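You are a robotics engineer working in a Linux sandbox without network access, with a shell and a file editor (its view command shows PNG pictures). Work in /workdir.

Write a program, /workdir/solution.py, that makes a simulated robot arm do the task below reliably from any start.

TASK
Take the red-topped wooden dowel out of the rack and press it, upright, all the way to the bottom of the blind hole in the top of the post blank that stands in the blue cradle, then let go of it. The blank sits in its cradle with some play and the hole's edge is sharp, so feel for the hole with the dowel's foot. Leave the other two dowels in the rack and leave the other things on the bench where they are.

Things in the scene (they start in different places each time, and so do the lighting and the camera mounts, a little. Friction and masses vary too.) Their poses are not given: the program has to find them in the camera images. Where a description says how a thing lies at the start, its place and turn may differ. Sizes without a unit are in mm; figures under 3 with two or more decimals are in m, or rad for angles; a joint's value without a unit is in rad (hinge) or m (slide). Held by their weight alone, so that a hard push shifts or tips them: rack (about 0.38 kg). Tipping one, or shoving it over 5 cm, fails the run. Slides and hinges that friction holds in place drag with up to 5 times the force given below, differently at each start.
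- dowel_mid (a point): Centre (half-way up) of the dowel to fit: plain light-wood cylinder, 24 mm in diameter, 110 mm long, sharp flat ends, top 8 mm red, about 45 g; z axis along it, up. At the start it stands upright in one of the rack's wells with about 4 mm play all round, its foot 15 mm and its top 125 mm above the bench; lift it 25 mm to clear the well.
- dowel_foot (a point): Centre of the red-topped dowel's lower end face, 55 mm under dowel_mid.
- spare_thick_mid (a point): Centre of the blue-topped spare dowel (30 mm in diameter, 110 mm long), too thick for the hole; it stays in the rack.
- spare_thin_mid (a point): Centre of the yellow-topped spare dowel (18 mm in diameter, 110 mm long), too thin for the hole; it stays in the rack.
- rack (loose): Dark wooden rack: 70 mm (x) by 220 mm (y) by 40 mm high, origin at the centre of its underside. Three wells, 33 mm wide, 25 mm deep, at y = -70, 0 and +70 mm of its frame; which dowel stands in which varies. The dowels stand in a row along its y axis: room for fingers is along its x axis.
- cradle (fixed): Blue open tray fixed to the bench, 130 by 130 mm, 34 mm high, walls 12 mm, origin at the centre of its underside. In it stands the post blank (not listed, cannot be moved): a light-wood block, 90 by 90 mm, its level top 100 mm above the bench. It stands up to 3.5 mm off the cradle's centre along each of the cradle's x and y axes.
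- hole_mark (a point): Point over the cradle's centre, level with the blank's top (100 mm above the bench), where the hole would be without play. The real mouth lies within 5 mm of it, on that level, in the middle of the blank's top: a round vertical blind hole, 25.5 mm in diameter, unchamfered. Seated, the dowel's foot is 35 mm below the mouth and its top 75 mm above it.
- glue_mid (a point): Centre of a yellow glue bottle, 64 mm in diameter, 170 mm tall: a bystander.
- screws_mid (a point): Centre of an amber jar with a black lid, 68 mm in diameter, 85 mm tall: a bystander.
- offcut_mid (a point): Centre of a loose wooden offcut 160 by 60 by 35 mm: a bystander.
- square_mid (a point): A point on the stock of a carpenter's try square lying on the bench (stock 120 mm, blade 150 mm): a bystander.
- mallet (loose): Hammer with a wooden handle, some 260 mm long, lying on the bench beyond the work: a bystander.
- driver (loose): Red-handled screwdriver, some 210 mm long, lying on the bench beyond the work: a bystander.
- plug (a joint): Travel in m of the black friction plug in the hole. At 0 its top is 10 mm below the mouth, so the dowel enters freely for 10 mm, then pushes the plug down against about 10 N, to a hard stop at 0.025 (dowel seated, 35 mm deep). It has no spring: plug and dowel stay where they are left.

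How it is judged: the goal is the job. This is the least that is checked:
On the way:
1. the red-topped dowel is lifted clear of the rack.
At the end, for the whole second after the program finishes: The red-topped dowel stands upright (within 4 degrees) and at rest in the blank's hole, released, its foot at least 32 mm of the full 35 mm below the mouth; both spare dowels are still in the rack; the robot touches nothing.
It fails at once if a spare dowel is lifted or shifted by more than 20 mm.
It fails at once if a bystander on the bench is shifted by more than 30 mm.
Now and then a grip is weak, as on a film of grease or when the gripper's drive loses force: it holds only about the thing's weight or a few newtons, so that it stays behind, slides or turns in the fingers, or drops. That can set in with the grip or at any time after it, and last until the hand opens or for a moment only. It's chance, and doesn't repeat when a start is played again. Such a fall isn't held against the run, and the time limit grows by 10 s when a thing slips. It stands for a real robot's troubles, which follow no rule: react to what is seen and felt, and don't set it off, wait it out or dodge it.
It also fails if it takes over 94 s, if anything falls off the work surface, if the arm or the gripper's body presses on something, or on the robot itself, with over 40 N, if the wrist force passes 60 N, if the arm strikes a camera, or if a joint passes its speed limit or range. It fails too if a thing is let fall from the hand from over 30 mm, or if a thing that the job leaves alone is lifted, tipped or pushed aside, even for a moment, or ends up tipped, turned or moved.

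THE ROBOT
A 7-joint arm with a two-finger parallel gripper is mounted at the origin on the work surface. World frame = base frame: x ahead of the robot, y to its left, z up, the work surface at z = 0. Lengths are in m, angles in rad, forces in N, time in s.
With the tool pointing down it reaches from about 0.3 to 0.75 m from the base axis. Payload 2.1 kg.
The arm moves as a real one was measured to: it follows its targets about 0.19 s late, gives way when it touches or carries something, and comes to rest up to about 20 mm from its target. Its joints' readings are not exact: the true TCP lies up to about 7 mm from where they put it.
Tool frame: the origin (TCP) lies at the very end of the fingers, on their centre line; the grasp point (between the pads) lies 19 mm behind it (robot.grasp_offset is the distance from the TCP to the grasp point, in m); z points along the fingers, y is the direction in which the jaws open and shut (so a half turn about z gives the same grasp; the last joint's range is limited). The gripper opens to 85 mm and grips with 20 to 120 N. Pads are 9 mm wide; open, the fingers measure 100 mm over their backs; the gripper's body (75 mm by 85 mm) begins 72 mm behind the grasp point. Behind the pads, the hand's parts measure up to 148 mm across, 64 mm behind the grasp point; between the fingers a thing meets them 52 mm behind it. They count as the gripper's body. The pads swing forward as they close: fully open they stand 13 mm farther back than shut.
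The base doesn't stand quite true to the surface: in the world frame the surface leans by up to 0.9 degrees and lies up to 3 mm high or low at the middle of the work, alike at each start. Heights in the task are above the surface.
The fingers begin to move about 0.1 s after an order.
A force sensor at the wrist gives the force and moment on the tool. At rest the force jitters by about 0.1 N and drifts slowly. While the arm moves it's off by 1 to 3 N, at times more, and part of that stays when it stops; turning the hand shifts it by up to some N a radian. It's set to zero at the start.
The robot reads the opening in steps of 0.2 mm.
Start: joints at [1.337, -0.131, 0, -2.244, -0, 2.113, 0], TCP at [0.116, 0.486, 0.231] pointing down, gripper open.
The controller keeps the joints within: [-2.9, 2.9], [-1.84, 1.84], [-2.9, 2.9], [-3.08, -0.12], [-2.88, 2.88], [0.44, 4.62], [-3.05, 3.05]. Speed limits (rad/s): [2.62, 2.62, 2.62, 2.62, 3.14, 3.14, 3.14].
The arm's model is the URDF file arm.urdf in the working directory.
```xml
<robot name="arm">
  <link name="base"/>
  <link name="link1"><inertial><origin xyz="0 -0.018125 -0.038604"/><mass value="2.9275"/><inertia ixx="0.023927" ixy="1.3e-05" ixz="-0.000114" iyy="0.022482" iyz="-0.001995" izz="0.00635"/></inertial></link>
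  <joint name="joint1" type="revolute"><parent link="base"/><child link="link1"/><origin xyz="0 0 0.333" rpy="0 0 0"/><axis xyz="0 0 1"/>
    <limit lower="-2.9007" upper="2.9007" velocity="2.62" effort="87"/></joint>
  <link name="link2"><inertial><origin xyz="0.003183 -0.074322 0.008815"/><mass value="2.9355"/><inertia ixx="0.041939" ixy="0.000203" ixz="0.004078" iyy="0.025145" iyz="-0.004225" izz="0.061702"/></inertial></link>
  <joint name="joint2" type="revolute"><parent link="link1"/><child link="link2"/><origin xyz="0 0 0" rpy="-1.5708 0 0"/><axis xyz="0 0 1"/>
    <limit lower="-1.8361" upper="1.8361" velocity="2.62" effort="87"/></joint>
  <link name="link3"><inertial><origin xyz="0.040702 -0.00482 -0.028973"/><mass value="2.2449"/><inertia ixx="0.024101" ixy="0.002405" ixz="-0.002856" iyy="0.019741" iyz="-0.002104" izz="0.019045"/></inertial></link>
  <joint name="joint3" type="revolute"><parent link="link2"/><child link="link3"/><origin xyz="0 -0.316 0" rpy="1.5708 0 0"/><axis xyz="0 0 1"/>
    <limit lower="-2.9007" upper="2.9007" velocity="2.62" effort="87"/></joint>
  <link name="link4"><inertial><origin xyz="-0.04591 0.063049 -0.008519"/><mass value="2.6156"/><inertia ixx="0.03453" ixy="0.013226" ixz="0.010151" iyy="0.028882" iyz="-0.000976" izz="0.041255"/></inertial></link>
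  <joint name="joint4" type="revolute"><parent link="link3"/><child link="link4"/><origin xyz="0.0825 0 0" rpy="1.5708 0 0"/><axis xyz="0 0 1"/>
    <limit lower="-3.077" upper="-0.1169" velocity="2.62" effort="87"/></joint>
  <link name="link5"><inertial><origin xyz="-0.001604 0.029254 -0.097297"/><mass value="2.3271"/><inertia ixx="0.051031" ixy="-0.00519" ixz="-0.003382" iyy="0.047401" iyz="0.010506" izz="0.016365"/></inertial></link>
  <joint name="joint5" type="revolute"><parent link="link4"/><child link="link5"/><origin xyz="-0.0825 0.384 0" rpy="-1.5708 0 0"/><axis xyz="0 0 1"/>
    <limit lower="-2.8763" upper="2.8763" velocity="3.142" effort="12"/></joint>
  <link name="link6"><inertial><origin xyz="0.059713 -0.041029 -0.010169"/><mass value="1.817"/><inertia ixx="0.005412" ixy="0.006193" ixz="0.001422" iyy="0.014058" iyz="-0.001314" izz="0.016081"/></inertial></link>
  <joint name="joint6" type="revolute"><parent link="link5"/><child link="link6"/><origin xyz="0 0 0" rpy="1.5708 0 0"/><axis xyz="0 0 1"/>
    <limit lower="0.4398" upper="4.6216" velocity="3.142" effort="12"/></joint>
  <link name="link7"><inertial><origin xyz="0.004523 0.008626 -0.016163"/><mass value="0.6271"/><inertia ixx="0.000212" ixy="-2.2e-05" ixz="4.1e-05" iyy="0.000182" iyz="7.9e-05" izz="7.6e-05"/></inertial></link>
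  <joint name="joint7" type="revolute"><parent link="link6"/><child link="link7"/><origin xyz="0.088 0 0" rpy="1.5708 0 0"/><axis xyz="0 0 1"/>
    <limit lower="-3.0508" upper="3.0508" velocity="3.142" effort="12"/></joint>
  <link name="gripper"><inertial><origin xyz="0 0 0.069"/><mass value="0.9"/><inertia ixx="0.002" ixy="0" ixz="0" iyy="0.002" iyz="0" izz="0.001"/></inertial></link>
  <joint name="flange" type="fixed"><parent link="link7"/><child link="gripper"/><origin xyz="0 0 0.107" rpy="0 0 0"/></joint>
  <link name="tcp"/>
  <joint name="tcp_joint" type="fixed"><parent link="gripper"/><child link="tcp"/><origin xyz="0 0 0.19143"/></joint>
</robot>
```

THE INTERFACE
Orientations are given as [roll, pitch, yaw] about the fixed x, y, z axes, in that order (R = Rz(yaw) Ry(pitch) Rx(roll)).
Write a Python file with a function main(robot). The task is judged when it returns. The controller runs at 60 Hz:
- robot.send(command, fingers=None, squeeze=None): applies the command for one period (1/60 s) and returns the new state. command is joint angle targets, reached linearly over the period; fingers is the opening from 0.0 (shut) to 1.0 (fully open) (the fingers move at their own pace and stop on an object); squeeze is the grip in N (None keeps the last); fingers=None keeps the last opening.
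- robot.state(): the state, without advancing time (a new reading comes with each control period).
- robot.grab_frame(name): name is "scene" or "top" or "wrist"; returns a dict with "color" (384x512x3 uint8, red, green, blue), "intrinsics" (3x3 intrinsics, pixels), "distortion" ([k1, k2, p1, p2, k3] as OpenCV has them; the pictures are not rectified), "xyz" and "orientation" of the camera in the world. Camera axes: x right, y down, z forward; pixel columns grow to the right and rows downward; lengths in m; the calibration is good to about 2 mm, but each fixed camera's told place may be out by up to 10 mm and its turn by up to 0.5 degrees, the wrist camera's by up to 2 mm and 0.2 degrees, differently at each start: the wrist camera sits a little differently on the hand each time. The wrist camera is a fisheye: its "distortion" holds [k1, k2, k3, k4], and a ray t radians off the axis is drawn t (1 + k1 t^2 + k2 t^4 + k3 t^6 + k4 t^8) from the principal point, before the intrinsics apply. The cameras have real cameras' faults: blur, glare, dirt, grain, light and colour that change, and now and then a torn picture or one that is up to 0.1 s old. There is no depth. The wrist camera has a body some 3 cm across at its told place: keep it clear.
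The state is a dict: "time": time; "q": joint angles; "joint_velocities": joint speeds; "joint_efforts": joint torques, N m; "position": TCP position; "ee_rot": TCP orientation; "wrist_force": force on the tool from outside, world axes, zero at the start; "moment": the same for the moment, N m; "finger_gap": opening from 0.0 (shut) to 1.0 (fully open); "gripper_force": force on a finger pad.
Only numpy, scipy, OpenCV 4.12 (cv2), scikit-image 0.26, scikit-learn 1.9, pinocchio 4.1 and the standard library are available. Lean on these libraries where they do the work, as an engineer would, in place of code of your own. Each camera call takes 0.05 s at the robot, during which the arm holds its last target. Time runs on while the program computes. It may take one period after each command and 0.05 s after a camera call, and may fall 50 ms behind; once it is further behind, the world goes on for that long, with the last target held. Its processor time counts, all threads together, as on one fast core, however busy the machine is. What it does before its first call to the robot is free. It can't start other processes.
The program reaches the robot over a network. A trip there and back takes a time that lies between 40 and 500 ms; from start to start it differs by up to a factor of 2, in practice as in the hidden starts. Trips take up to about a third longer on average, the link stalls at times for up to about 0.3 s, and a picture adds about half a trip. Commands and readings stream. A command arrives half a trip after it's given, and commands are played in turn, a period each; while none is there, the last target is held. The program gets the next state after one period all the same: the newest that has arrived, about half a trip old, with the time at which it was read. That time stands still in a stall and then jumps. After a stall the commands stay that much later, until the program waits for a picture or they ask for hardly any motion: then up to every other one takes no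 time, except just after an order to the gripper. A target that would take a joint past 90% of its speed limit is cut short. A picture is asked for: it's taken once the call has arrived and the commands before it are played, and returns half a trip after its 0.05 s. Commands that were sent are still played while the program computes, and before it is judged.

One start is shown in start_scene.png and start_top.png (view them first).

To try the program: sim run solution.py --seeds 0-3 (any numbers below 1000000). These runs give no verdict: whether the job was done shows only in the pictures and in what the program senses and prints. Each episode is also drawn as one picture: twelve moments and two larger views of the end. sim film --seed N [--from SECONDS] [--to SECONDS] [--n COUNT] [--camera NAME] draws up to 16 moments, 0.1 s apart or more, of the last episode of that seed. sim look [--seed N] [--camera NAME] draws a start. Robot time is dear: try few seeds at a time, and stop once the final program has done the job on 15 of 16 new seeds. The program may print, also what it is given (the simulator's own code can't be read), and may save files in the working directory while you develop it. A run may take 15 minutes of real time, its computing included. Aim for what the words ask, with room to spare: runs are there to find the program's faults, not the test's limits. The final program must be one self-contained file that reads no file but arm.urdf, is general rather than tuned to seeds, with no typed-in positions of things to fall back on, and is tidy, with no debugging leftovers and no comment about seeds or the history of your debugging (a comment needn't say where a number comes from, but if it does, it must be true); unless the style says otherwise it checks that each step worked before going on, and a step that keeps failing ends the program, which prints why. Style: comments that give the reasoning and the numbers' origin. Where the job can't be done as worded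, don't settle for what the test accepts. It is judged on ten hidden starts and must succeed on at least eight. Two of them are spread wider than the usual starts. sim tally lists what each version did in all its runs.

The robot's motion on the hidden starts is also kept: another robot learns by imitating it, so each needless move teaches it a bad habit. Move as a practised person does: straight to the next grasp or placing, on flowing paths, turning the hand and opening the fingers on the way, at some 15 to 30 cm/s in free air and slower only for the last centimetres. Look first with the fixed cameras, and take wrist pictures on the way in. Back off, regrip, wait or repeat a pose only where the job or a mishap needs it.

View /workdir/start_scene.png

View /workdir/start_top.png

```bash
cd /workdir; ls -la; sim --help; sim run --help; sim look --help; sim film --help; nproc; python3 -V
```

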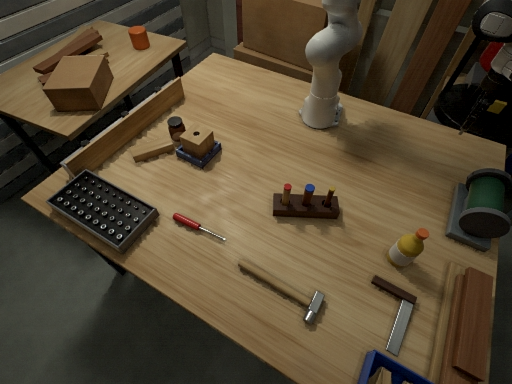

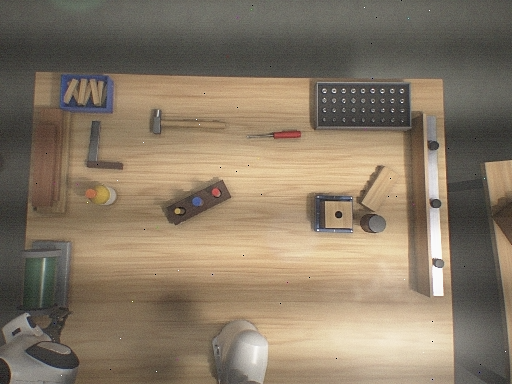

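```text
total 628
drwxr-xr-x  3 agent agent   4096 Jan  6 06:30 .
drwxr-xr-x 23 root  root    4096 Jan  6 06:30 ..
-rw-r--r--  1 agent agent   3549 Jan  1  1970 arm.urdf
drwxr-xr-x  2 agent agent   4096 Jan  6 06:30 pics
-rw-r--r--  1 agent agent 289244 Jan  1  1970 start_scene.png
-rw-r--r--  1 agent agent 334479 Jan  1  1970 start_top.png
usage: sim [-h] {run,look,film,tally} ...

positional arguments:
  {run,look,film,tally}

options:
  -h, --help            show this help message and exit
usage: sim run [-h] [--seeds SEEDS] [--film] program

positional arguments:
  program

options:
  -h, --help     show this help message and exit
  --seeds SEEDS
  --film
usage: sim look [-h] [--seed SEED] [--camera CAMERA]

options:
  -h, --help       show this help message and exit
  --seed SEED
  --camera CAMERA
usage: sim film [-h] [--seed SEED] [--from START] [--to STOP] [--n N]
                [--camera CAMERA]

options:
  -h, --help       show this help message and exit
  --seed SEED
  --from START
  --to STOP
  --n N
  --camera CAMERA
4
Python 3.13.15
```

```bash
cd /workdir; for s in 1 2 3 4 5 6; do sim look --seed $s --camera top; done; sim look --seed 1 --camera wrist; sim look --seed 1; ls pics; sim tally
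```

```text
picture: /workdir/pics/look_1.png
picture: /workdir/pics/look_2.png
picture: /workdir/pics/look_3.png
picture: /workdir/pics/look_4.png
picture: /workdir/pics/look_5.png
picture: /workdir/pics/look_6.png
picture: /workdir/pics/look_7.png
picture: /workdir/pics/look_8.png
look_1.png
look_2.png
look_3.png
look_4.png
look_5.png
look_6.png
look_7.png
look_8.png
no runs yet
```

```bash
cd /workdir; python3 -c "
import cv2,numpy as np
I=[cv2.imread(f'pics/look_{i}.png') for i in range(1,9)]
print([i.shape for i in I])
cv2.imwrite('m.png',np.vstack([np.hstack(I[0:3]),np.hstack(I[3:6]),np.hstack([I[6],I[7],I[7]*0])]))"
```

View /workdir/m.png

```text
[(384, 512, 3), (384, 512, 3), (384, 512, 3), (384, 512, 3), (384, 512, 3), (384, 512, 3), (384, 512, 3), (384, 512, 3)]
```

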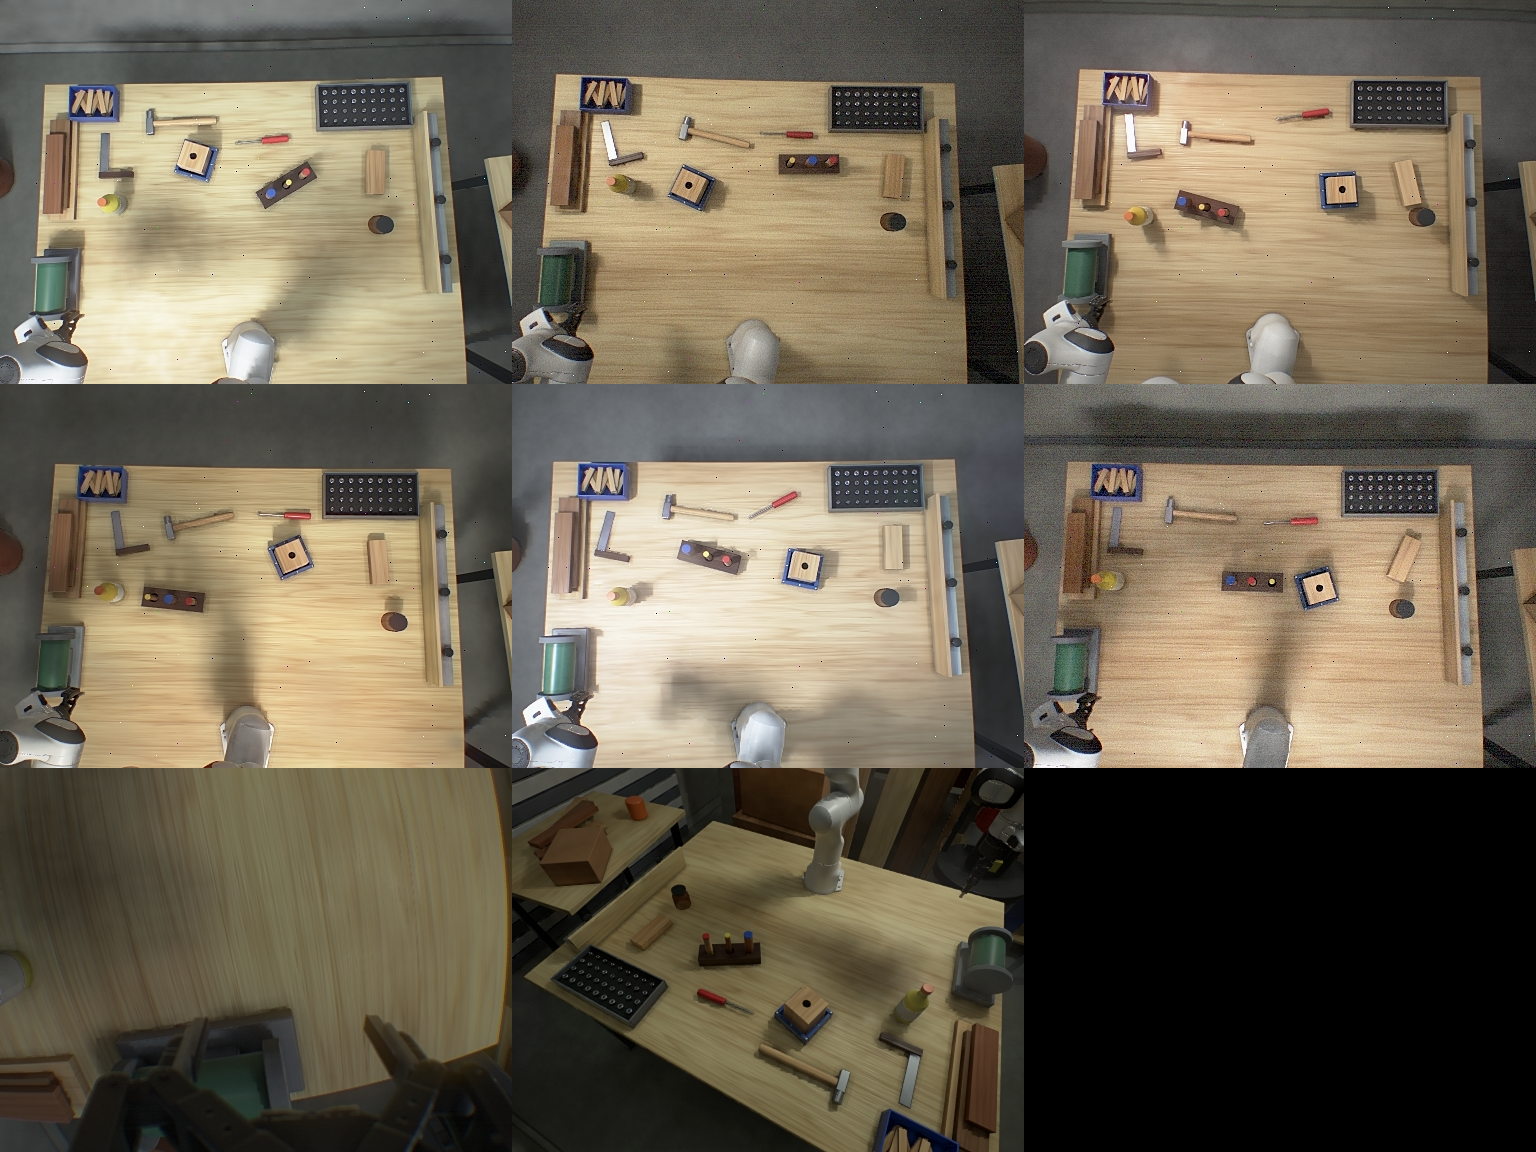

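```bash
cd /workdir; mkdir -p data; cat > probe0.py <<'E'
import pickle,time,numpy as np,os
def main(robot):
    s=robot.state(); out={'s':s}
    for n in ('top','scene','wrist'):
        out[n]=robot.grab_frame(n); print(n,robot.state()['time'])
    np.set_printoptions(precision=4,suppress=True)
    for n in ('top','scene','wrist'):
        print(n,{k:v for k,v in out[n].items() if k!='color'})
    print(s, robot.grasp_offset,[a for a in dir(robot) if a[0]!='_'])
    pickle.dump(out,open(f'data/start_{time.time_ns()}.pkl','wb'))
E
sim run probe0.py --seeds 0-1; ls data
```

```text
seed 0: ran (2.33 s)
  peaks (forces smoothed over 0.04 s; joint_speed as a share of its limit): {'wrist_N': 0.03, 'joint_speed': 0.0}
  printed:
    top 0.25
    scene 0.5833
    wrist 0.9333
    top {'intrinsics': array([[388. ,   0. , 248.3],
           [  0. , 388. , 175.1],
           [  0. ,   0. ,   1. ]]), 'distortion': array([ 0.16, -0.22,  0.  ,  0.  ,  0.  ]), 'xyz': array([ 0.4198, -0.0259,  1.4215]), 'orientation': array([-3.0238,  0.0079, -1.581 ])}
    scene {'intrinsics': array([[279.3707,   0.    , 253.7987],
           [  0.    , 279.3707, 196.044 ],
           [  0.    ,   0.    ,   1.    ]]), 'distortion': array([0., 0., 0., 0., 0.]), 'xyz': array([1.0373, 0.2584, 0.8608]), 'orientation': array([-2.5336, -0.0189,  2.0962])}
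    wrist {'intrinsics': array([[335.44,   0.  , 255.5 ],
           [  0.  , 335.2 , 191.5 ],
           [  0.  ,   0.  ,   1.  ]]), 'distortion': array([-0.012,  0.   ,  0.   ,  0.   ]), 'xyz': array([0.1151, 0.4008, 0.4008]), 'orientation': array([ 2.8494, -0.0004,  2.9088])}
    {'time': 0.0, 'q': array([ 1.337 , -0.1253, -0.    , -2.2434, -0.    ,  2.1126,  0.    ]), 'joint_velocities': array([-0.0009,  0.    , -0.0006,  0.0002,  0.0007,  0.0012,  0.0001]), 'joint_efforts': array([ -0.0983, -27.588 ,  -0.2283,  23.585 ,   0.6782,   2.5386,
            -0.0904]), 'position': array([0.1158, 0.486 , 0.2286]), 'ee_rot': array([3.1416, 0.0054, 1.337 ]), 'wrist_force': array([0., 0., 0.]), 'moment': array([-0.0017, -0.0011, -0.0026]), 'gripper_force': 0.0, 'finger_gap': 1.0008196721311475} 0.0187 ['PlanningError', 'grab_frame', 'grasp_offset', 'send', 'state']
seed 1: ran (2.28 s)
  peaks (forces smoothed over 0.04 s; joint_speed as a share of its limit): {'wrist_N': 0.03, 'joint_speed': 0.0}
  printed:
    top 0.2333
    scene 0.5583
    wrist 0.8833
    top {'intrinsics': array([[388. ,   0. , 248.3],
           [  0. , 388. , 175.1],
           [  0. ,   0. ,   1. ]]), 'distortion': array([ 0.16, -0.22,  0.  ,  0.  ,  0.  ]), 'xyz': array([ 0.3974, -0.0139,  1.4396]), 'orientation': array([-3.016 ,  0.0156, -1.5907])}
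    scene {'intrinsics': array([[279.3707,   0.    , 253.7987],
           [  0.    , 279.3707, 196.044 ],
           [  0.    ,   0.    ,   1.    ]]), 'distortion': array([0., 0., 0., 0., 0.]), 'xyz': array([1.0417, 0.2385, 0.8184]), 'orientation': array([-2.5271, -0.0159,  2.0449])}
    wrist {'intrinsics': array([[335.44,   0.  , 255.5 ],
           [  0.  , 335.2 , 191.5 ],
           [  0.  ,   0.  ,   1.  ]]), 'distortion': array([-0.012,  0.   ,  0.   ,  0.   ]), 'xyz': array([0.1151, 0.4008, 0.4008]), 'orientation': array([ 2.8494, -0.0004,  2.9088])}
    {'time': 0.0, 'q': array([ 1.337 , -0.1253, -0.    , -2.2434, -0.    ,  2.1127, -0.    ]), 'joint_velocities': array([-0.0008,  0.0004,  0.0011,  0.0009,  0.0008,  0.0005,  0.0004]), 'joint_efforts': array([ -0.0967, -27.5761,  -0.2226,  23.5991,   0.6887,   2.5431,
            -0.0906]), 'position': array([0.1158, 0.486 , 0.2286]), 'ee_rot': array([3.1416, 0.0054, 1.337 ]), 'wrist_force': array([0., 0., 0.]), 'moment': array([ 0.0025, -0.0058,  0.0017]), 'gripper_force': 0.0, 'finger_gap': 1.0008196721311475} 0.0187 ['PlanningError', 'grab_frame', 'grasp_offset', 'send', 'state']
2 run
start_1799217105850797055.pkl
start_1799217109041758305.pkl
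```

```bash
cd /workdir; cat > a.py <<'E'
import pickle,glob,numpy as np
from scipy.spatial.transform import Rotation as R
np.set_printoptions(precision=4,suppress=True)
d=pickle.load(open(sorted(glob.glob('data/start*'))[0],'rb'))
Rt=R.from_euler('xyz',d['s']['ee_rot']).as_matrix();Rc=R.from_euler('xyz',d['wrist']['orientation']).as_matrix()
print(Rt,Rt.T@Rc,Rt.T@(d['wrist']['xyz']-d['s']['position']),sep='\n')
import cv2
cv2.imwrite('m.png',cv2.resize(d['wrist']['color'][...,::-1],None,fx=2,fy=2))
E
python3 a.py
```

View /workdir/m.png

```text
[[ 0.2317  0.9728 -0.0012]
 [ 0.9728 -0.2317 -0.0053]
 [-0.0054  0.     -1.    ]]
[[-0.001   0.9561  0.2932]
 [-1.     -0.0008 -0.0007]
 [-0.0004 -0.2932  0.9561]]
[-0.0839  0.019  -0.1718]
```

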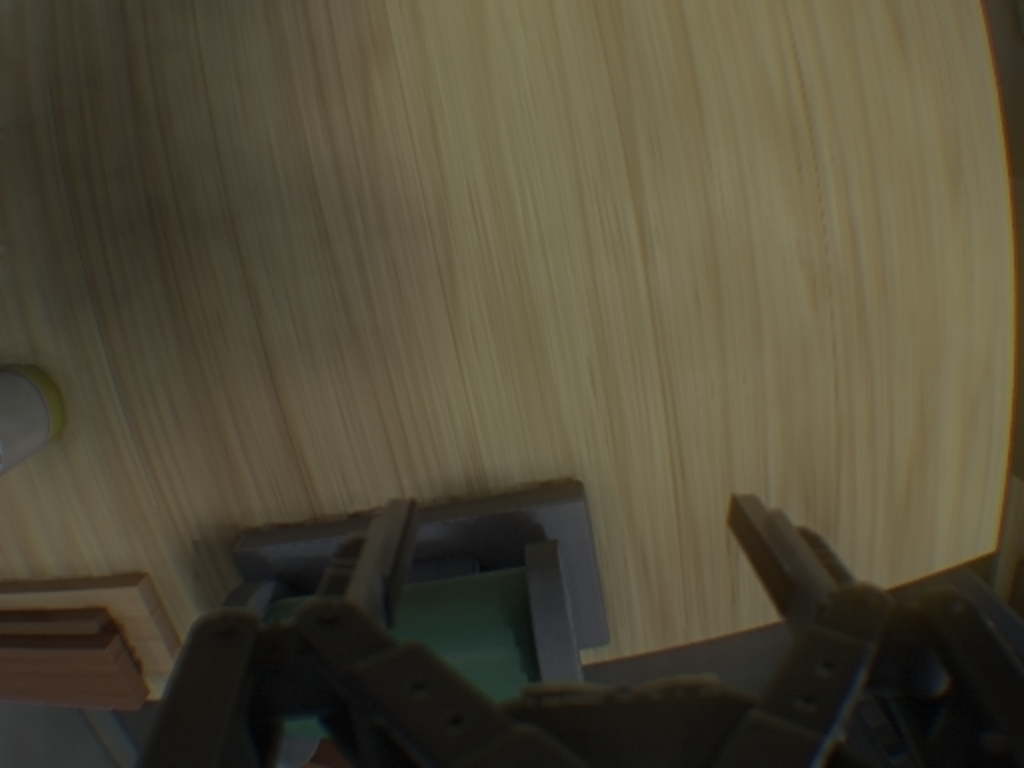

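```bash
cd /workdir; mkdir -p looks; for s in $(seq 0 39); do f=$(sim look --seed $s --camera top | sed 's/picture: //'); mv $f looks/top_$s.png; done
python3 -c "
import cv2,numpy as np
I=[cv2.imread(f'looks/top_{i}.png')[80:280,80:432] for i in range(40)]
cv2.imwrite('m.png',np.vstack([np.hstack(I[5*i:5*i+5]) for i in range(8)]))"
```

View /workdir/m.png

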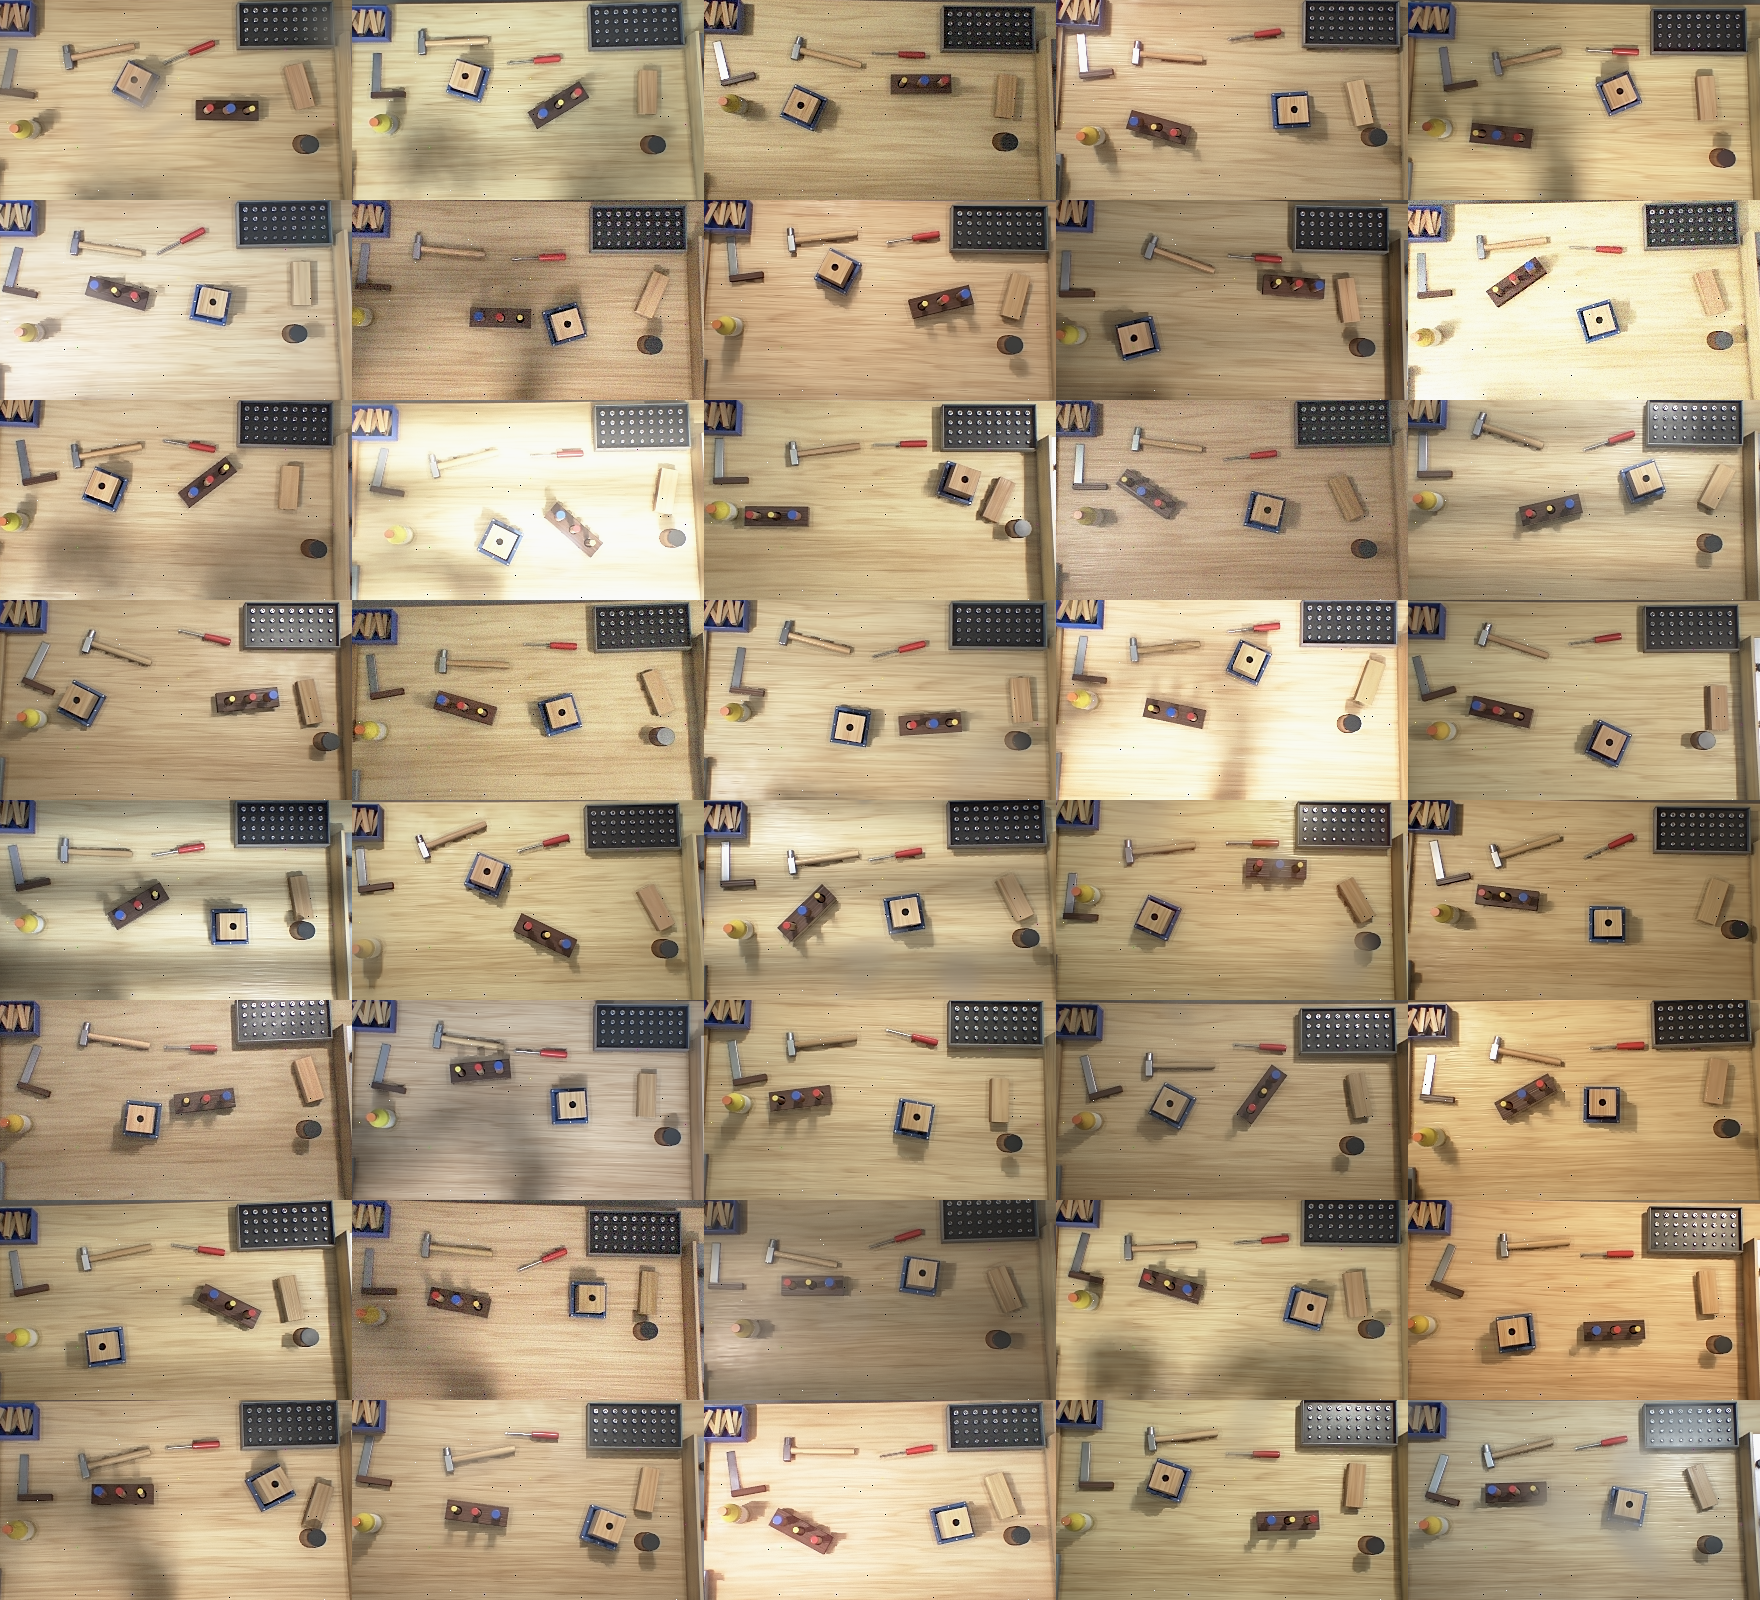

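```bash
cd /workdir; mkdir -p src; cat > src/10_head.py <<'E'
import cv2
import numpy as np
import pinocchio as pin
from scipy.ndimage import map_coordinates
from scipy.optimize import least_squares
from scipy.spatial.transform import Rotation

cv2.setNumThreads(1)  # processor time is charged for all threads together

# Sizes from the task description, in m.
DOWEL_R, DOWEL_LEN, CAP_LEN = 0.012, 0.110, 0.008
RACK_SIZE, RACK_TOP, WELL_PITCH, RACKED_TOP = (0.070, 0.220), 0.040, 0.070, 0.125
CRADLE_TOP, BLANK_TOP, BLANK_HALF = 0.034, 0.100, 0.045
HOLE_R, HOLE_DEPTH, PLUG_DEPTH = 0.01275, 0.035, 0.010
JAW_SPAN = 0.085
DT = 1 / 60
UP = np.array([0.0, 0.0, 1.0])


class Failure(Exception):
    """A step cannot be completed; the message says why."""


def unit(v):
    return v / np.linalg.norm(v)


def rpy_matrix(rpy):
    return Rotation.from_euler("xyz", rpy).as_matrix()


E
cat > src/20_cam.py <<'E'
# ---------------------------------------------------------------- cameras

class Picture:
    """One frame with its camera model."""

    def __init__(self, frame, fisheye):
        self.rgb = frame["color"]
        self.K = np.array(frame["intrinsics"], float)
        self.dist = np.array(frame["distortion"], float)
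        self.origin = np.array(frame["xyz"], float)
        self.R = rpy_matrix(frame["orientation"])
        self.fisheye = fisheye

    def project(self, points):
        """World points (..., 3) to pixels (..., 2). Written out because OpenCV's
        version also builds a Jacobian, which is too slow for whole plan views."""
        c = (points - self.origin) @ self.R
        if self.fisheye:
            r = np.maximum(np.hypot(c[..., 0], c[..., 1]), 1e-9)
            t = np.arctan2(r, c[..., 2])
            scale = t * np.polyval([*self.dist[3::-1], 1.0], t * t) / r
            x, y = c[..., 0] * scale, c[..., 1] * scale
        else:
            k1, k2, p1, p2, k3 = self.dist
            u, v = c[..., 0] / c[..., 2], c[..., 1] / c[..., 2]
            r2 = u * u + v * v
            radial = np.polyval([k3, k2, k1, 1.0], r2)
            x = u * radial + 2 * p1 * u * v + p2 * (r2 + 2 * u * u)
            y = v * radial + 2 * p2 * u * v + p1 * (r2 + 2 * v * v)
        return np.stack([self.K[0, 0] * x + self.K[0, 2], self.K[1, 1] * y + self.K[1, 2]], -1)

    def sample(self, points):
        """Colours seen at a grid of world points (rows, columns, 3)."""
        px = self.project(points).astype(np.float32)
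        return cv2.remap(self.rgb.astype(np.float32), px, None, cv2.INTER_LINEAR,
                         borderMode=cv2.BORDER_REPLICATE)

    def plan(self, centre, half, z, step):
        """The level plane at height z as seen from straight above, with the world point
        of each cell. Rows run along x, columns along y."""
        xs, ys = (c + step * np.arange(-round(h / step), round(h / step) + 1)
                  for c, h in zip(centre[:2], half))
        grid = np.stack([*np.meshgrid(xs, ys, indexing="ij"), np.full((len(xs), len(ys)), z)], -1)
        return self.sample(grid), grid


def log_colour(rgb):
    """Brightness, redness and blueness as logarithms, so that shadows and the light's
    colour only add constants. The 12 grey levels keep the grain of dark parts small."""
    r, g, b = np.moveaxis(np.log(rgb + 12.0), -1, 0)
    return (r + g + b) / 3, r - g, b - (r + g) / 2


def cell_offsets(half, step):
    axis = step * np.arange(-round(half / step), round(half / step) + 1)
    return np.meshgrid(axis, axis, indexing="ij")


def match(image, template):
    """Normalised correlation, the same size as the image."""
    rows, cols = (n // 2 for n in template.shape)
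    padded = cv2.copyMakeBorder(image.astype(np.float32), rows, rows, cols, cols, cv2.BORDER_REPLICATE)
    return cv2.matchTemplate(padded, template.astype(np.float32), cv2.TM_CCOEFF_NORMED)


def region_mean(image, region):
    return cv2.filter2D(image.astype(np.float32), -1, (region / region.sum()).astype(np.float32),
                        borderType=cv2.BORDER_REPLICATE)


def peak(score):
    return np.unravel_index(np.argmax(score), score.shape)


# The part of the bench searched in the fixed cameras: what the arm reaches ahead of it.
ZONE_CENTRE, ZONE_HALF = (0.52, 0.0), (0.28, 0.46)


def find_rack(pic):
    """Centre of the red cap and the direction of the row of dowels, or None."""
    step = 0.004
    view, grid = pic.plan(ZONE_CENTRE, ZONE_HALF, RACK_TOP, step)
    bright = log_colour(view)[0]
    dx, dy = cell_offsets(0.128, step)
    best = (-1.0, None, None)
    for angle in np.radians(np.arange(0, 180, 5)):
        along = dx * np.cos(angle) + dy * np.sin(angle)
        across = dy * np.cos(angle) - dx * np.sin(angle)
        outside = np.maximum(abs(across) - RACK_SIZE[0] / 2, abs(along) - RACK_SIZE[1] / 2)
        body, rim = outside < 0, (outside >= 0) & (outside < 0.016)
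        score = match(bright, rim / rim.sum() - body / body.sum())
        if score.max() > best[0]:
            best = (score.max(), grid[peak(score)], angle)
    quality, centre, angle = best
    row = np.array([np.cos(angle), np.sin(angle), 0.0])

    # The three caps differ from one another even where glare bleaches them all.
    step = 0.002
    caps = []
    for k in (-1, 0, 1):
        view, grid = pic.plan(centre + k * WELL_PITCH * row, (0.02, 0.02), RACKED_TOP, step)
        _, red, blue = (region_mean(c, np.hypot(*cell_offsets(0.01, step)) < 0.009) for c in log_colour(view))
        caps.append((red[6:-6, 6:-6].max(), blue[6:-6, 6:-6].max(), grid[peak(red)]))
    caps.remove(max(caps, key=lambda cap: cap[1]))
    other, red_cap = sorted(caps, key=lambda cap: cap[0])
    print("RACK", round(quality, 2), round(red_cap[0] - other[0], 2))  #DBG
    if quality < 0.3:
        return None
    return red_cap[2], row


def find_blank(pic):
    """The hole's mouth, or None: a dark disc in a light face, with blue all round below it."""
    step = 0.003
    view, grid = pic.plan(ZONE_CENTRE, ZONE_HALF, BLANK_TOP, step)
    hole = match(log_colour(view)[0], np.hypot(*cell_offsets(0.027, step)) > HOLE_R)
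    blue = log_colour(pic.plan(ZONE_CENTRE, ZONE_HALF, CRADLE_TOP, step)[0])[2]
    radius = np.hypot(*cell_offsets(0.11, step))
    ring = region_mean(blue, (radius > 0.055) & (radius < 0.075)) - region_mean(blue, (radius > 0.09) & (radius < 0.11))
    score = np.maximum(hole, 0) ** 2 * np.clip(ring, 0, 0.15)
    at = peak(score)
    s2 = score.copy(); s2[np.linalg.norm(grid - grid[at], axis=-1) < .03] = 0; print("BLANK", hole[at], ring[at], s2.max() / score.max())  #DBG
    if hole[at] < 0.5 or ring[at] < 0.02:
        return None
    return grid[at]


E
cat > t_top.py <<'E'
import pickle,glob,time
exec(open('src/10_head.py').read()+open('src/20_cam.py').read())
d=pickle.load(open(sorted(glob.glob('data/start*'))[0],'rb'))
I=[]
for i in range(40):
    f=dict(d['top']); im=cv2.imread(f'looks/top_{i}.png'); f['color']=im[...,::-1].copy()
    p=Picture(f,False); t=time.time(); print(i,end=' ')
    r=find_rack(p); h=find_blank(p); t=time.time()-t
    if r: 
        cv2.circle(im,tuple(p.project(r[0]).round().astype(int)),7,(0,255,0),1)
        cv2.line(im,tuple(p.project(r[0]).round().astype(int)),tuple(p.project(r[0]+.2*r[1]).round().astype(int)),(0,255,0),1)
    if h is not None: cv2.circle(im,tuple(p.project(h).round().astype(int)),8,(255,0,255),1)
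    I.append(im[80:280,80:432])
print(t)
cv2.imwrite('m.png',np.vstack([np.hstack(I[5*i:5*i+5]) for i in range(8)]))
E
python3 t_top.py | paste - -
```

View /workdir/m.png

```text
0 RACK 0.42 0.51	BLANK 0.82770944 0.1091938 0.18746625
1 RACK 0.5 0.51	BLANK 0.85284853 0.29381895 0.12083148
2 RACK 0.49 0.46	BLANK 0.8584825 0.28737208 0.11508542
3 RACK 0.38 0.39	BLANK 0.8618553 0.33187515 0.17501567
4 RACK 0.46 0.53	BLANK 0.8396353 0.27505282 0.11619349
5 RACK 0.46 0.03	BLANK 0.85095775 0.32482782 0.10026514
6 RACK 0.46 0.59	BLANK 0.8481495 0.3167758 0.08826637
7 RACK 0.4 0.42	BLANK 0.86353564 0.21247679 0.11516287
8 RACK 0.35 0.07	BLANK 0.85314286 0.26831594 0.24089766
9 RACK 0.48 0.39	BLANK 0.8511547 0.3003345 0.15401332
10 RACK 0.55 0.49	BLANK 0.8541582 0.3160876 0.10209772
11 RACK 0.48 0.11	BLANK 0.8704039 0.15716022 0.06956416
12 RACK 0.41 0.02	BLANK 0.87389314 0.21558166 0.15973811
13 RACK 0.4 0.29	BLANK 0.889611 0.2800535 0.089896515
14 RACK 0.33 0.07	BLANK 0.9035917 0.20747256 0.09310368
15 RACK 0.4 0.06	BLANK 0.8611804 0.25876513 0.14359812
16 RACK 0.5 0.45	BLANK 0.8649018 0.35285 0.15117052
17 RACK 0.46 0.5	BLANK 0.8815593 0.3004716 0.11971998
18 RACK 0.53 0.44	BLANK 0.8520367 0.22385383 0.084892586
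19 RACK 0.5 0.43	BLANK 0.8850187 0.3207889 0.17157756
20 RACK 0.36 0.49	BLANK 0.84612185 0.2808721 0.17542031
21 RACK 0.44 0.33	BLANK 0.8974629 0.283021 0.10698183
22 RACK 0.39 0.48	BLANK 0.8925184 0.299491 0.24981512
23 RACK 0.37 0.01	BLANK 0.87404263 0.2584911 0.1946961
24 RACK 0.46 0.01	BLANK 0.85644776 0.3873755 0.17220472
25 RACK 0.4 0.06	BLANK 0.85882103 0.2723318 0.16845334
26 RACK 0.42 0.6	BLANK 0.86407983 0.31804895 0.19479617
27 RACK 0.38 0.49	BLANK 0.86547804 0.34907418 0.11268243
28 RACK 0.5 0.45	BLANK 0.88949966 0.24654214 0.114586234
29 RACK 0.36 0.03	BLANK 0.8851503 0.31045163 0.23015355
30 RACK 0.46 0.01	BLANK 0.8606273 0.35671115 0.18490647
31 RACK 0.4 0.54	BLANK 0.84787434 0.26902977 0.2596732
32 RACK 0.48 0.09	BLANK 0.89302975 0.27251276 0.15507258
33 RACK 0.38 0.5	BLANK 0.86538154 0.2918044 0.112706505
34 RACK 0.42 0.45	BLANK 0.8529168 0.27244532 0.1371251
35 RACK 0.41 0.05	BLANK 0.8789539 0.27882394 0.26842725
36 RACK 0.43 0.06	BLANK 0.86233306 0.2745441 0.31290182
37 RACK 0.38 0.38	BLANK 0.86030036 0.27336502 0.077607304
38 RACK 0.42 0.48	BLANK 0.86496985 0.2998327 0.1883724
39 RACK 0.39 0.49	BLANK 0.8991284 0.1590599 0.111446574
0.09369826316833496
```

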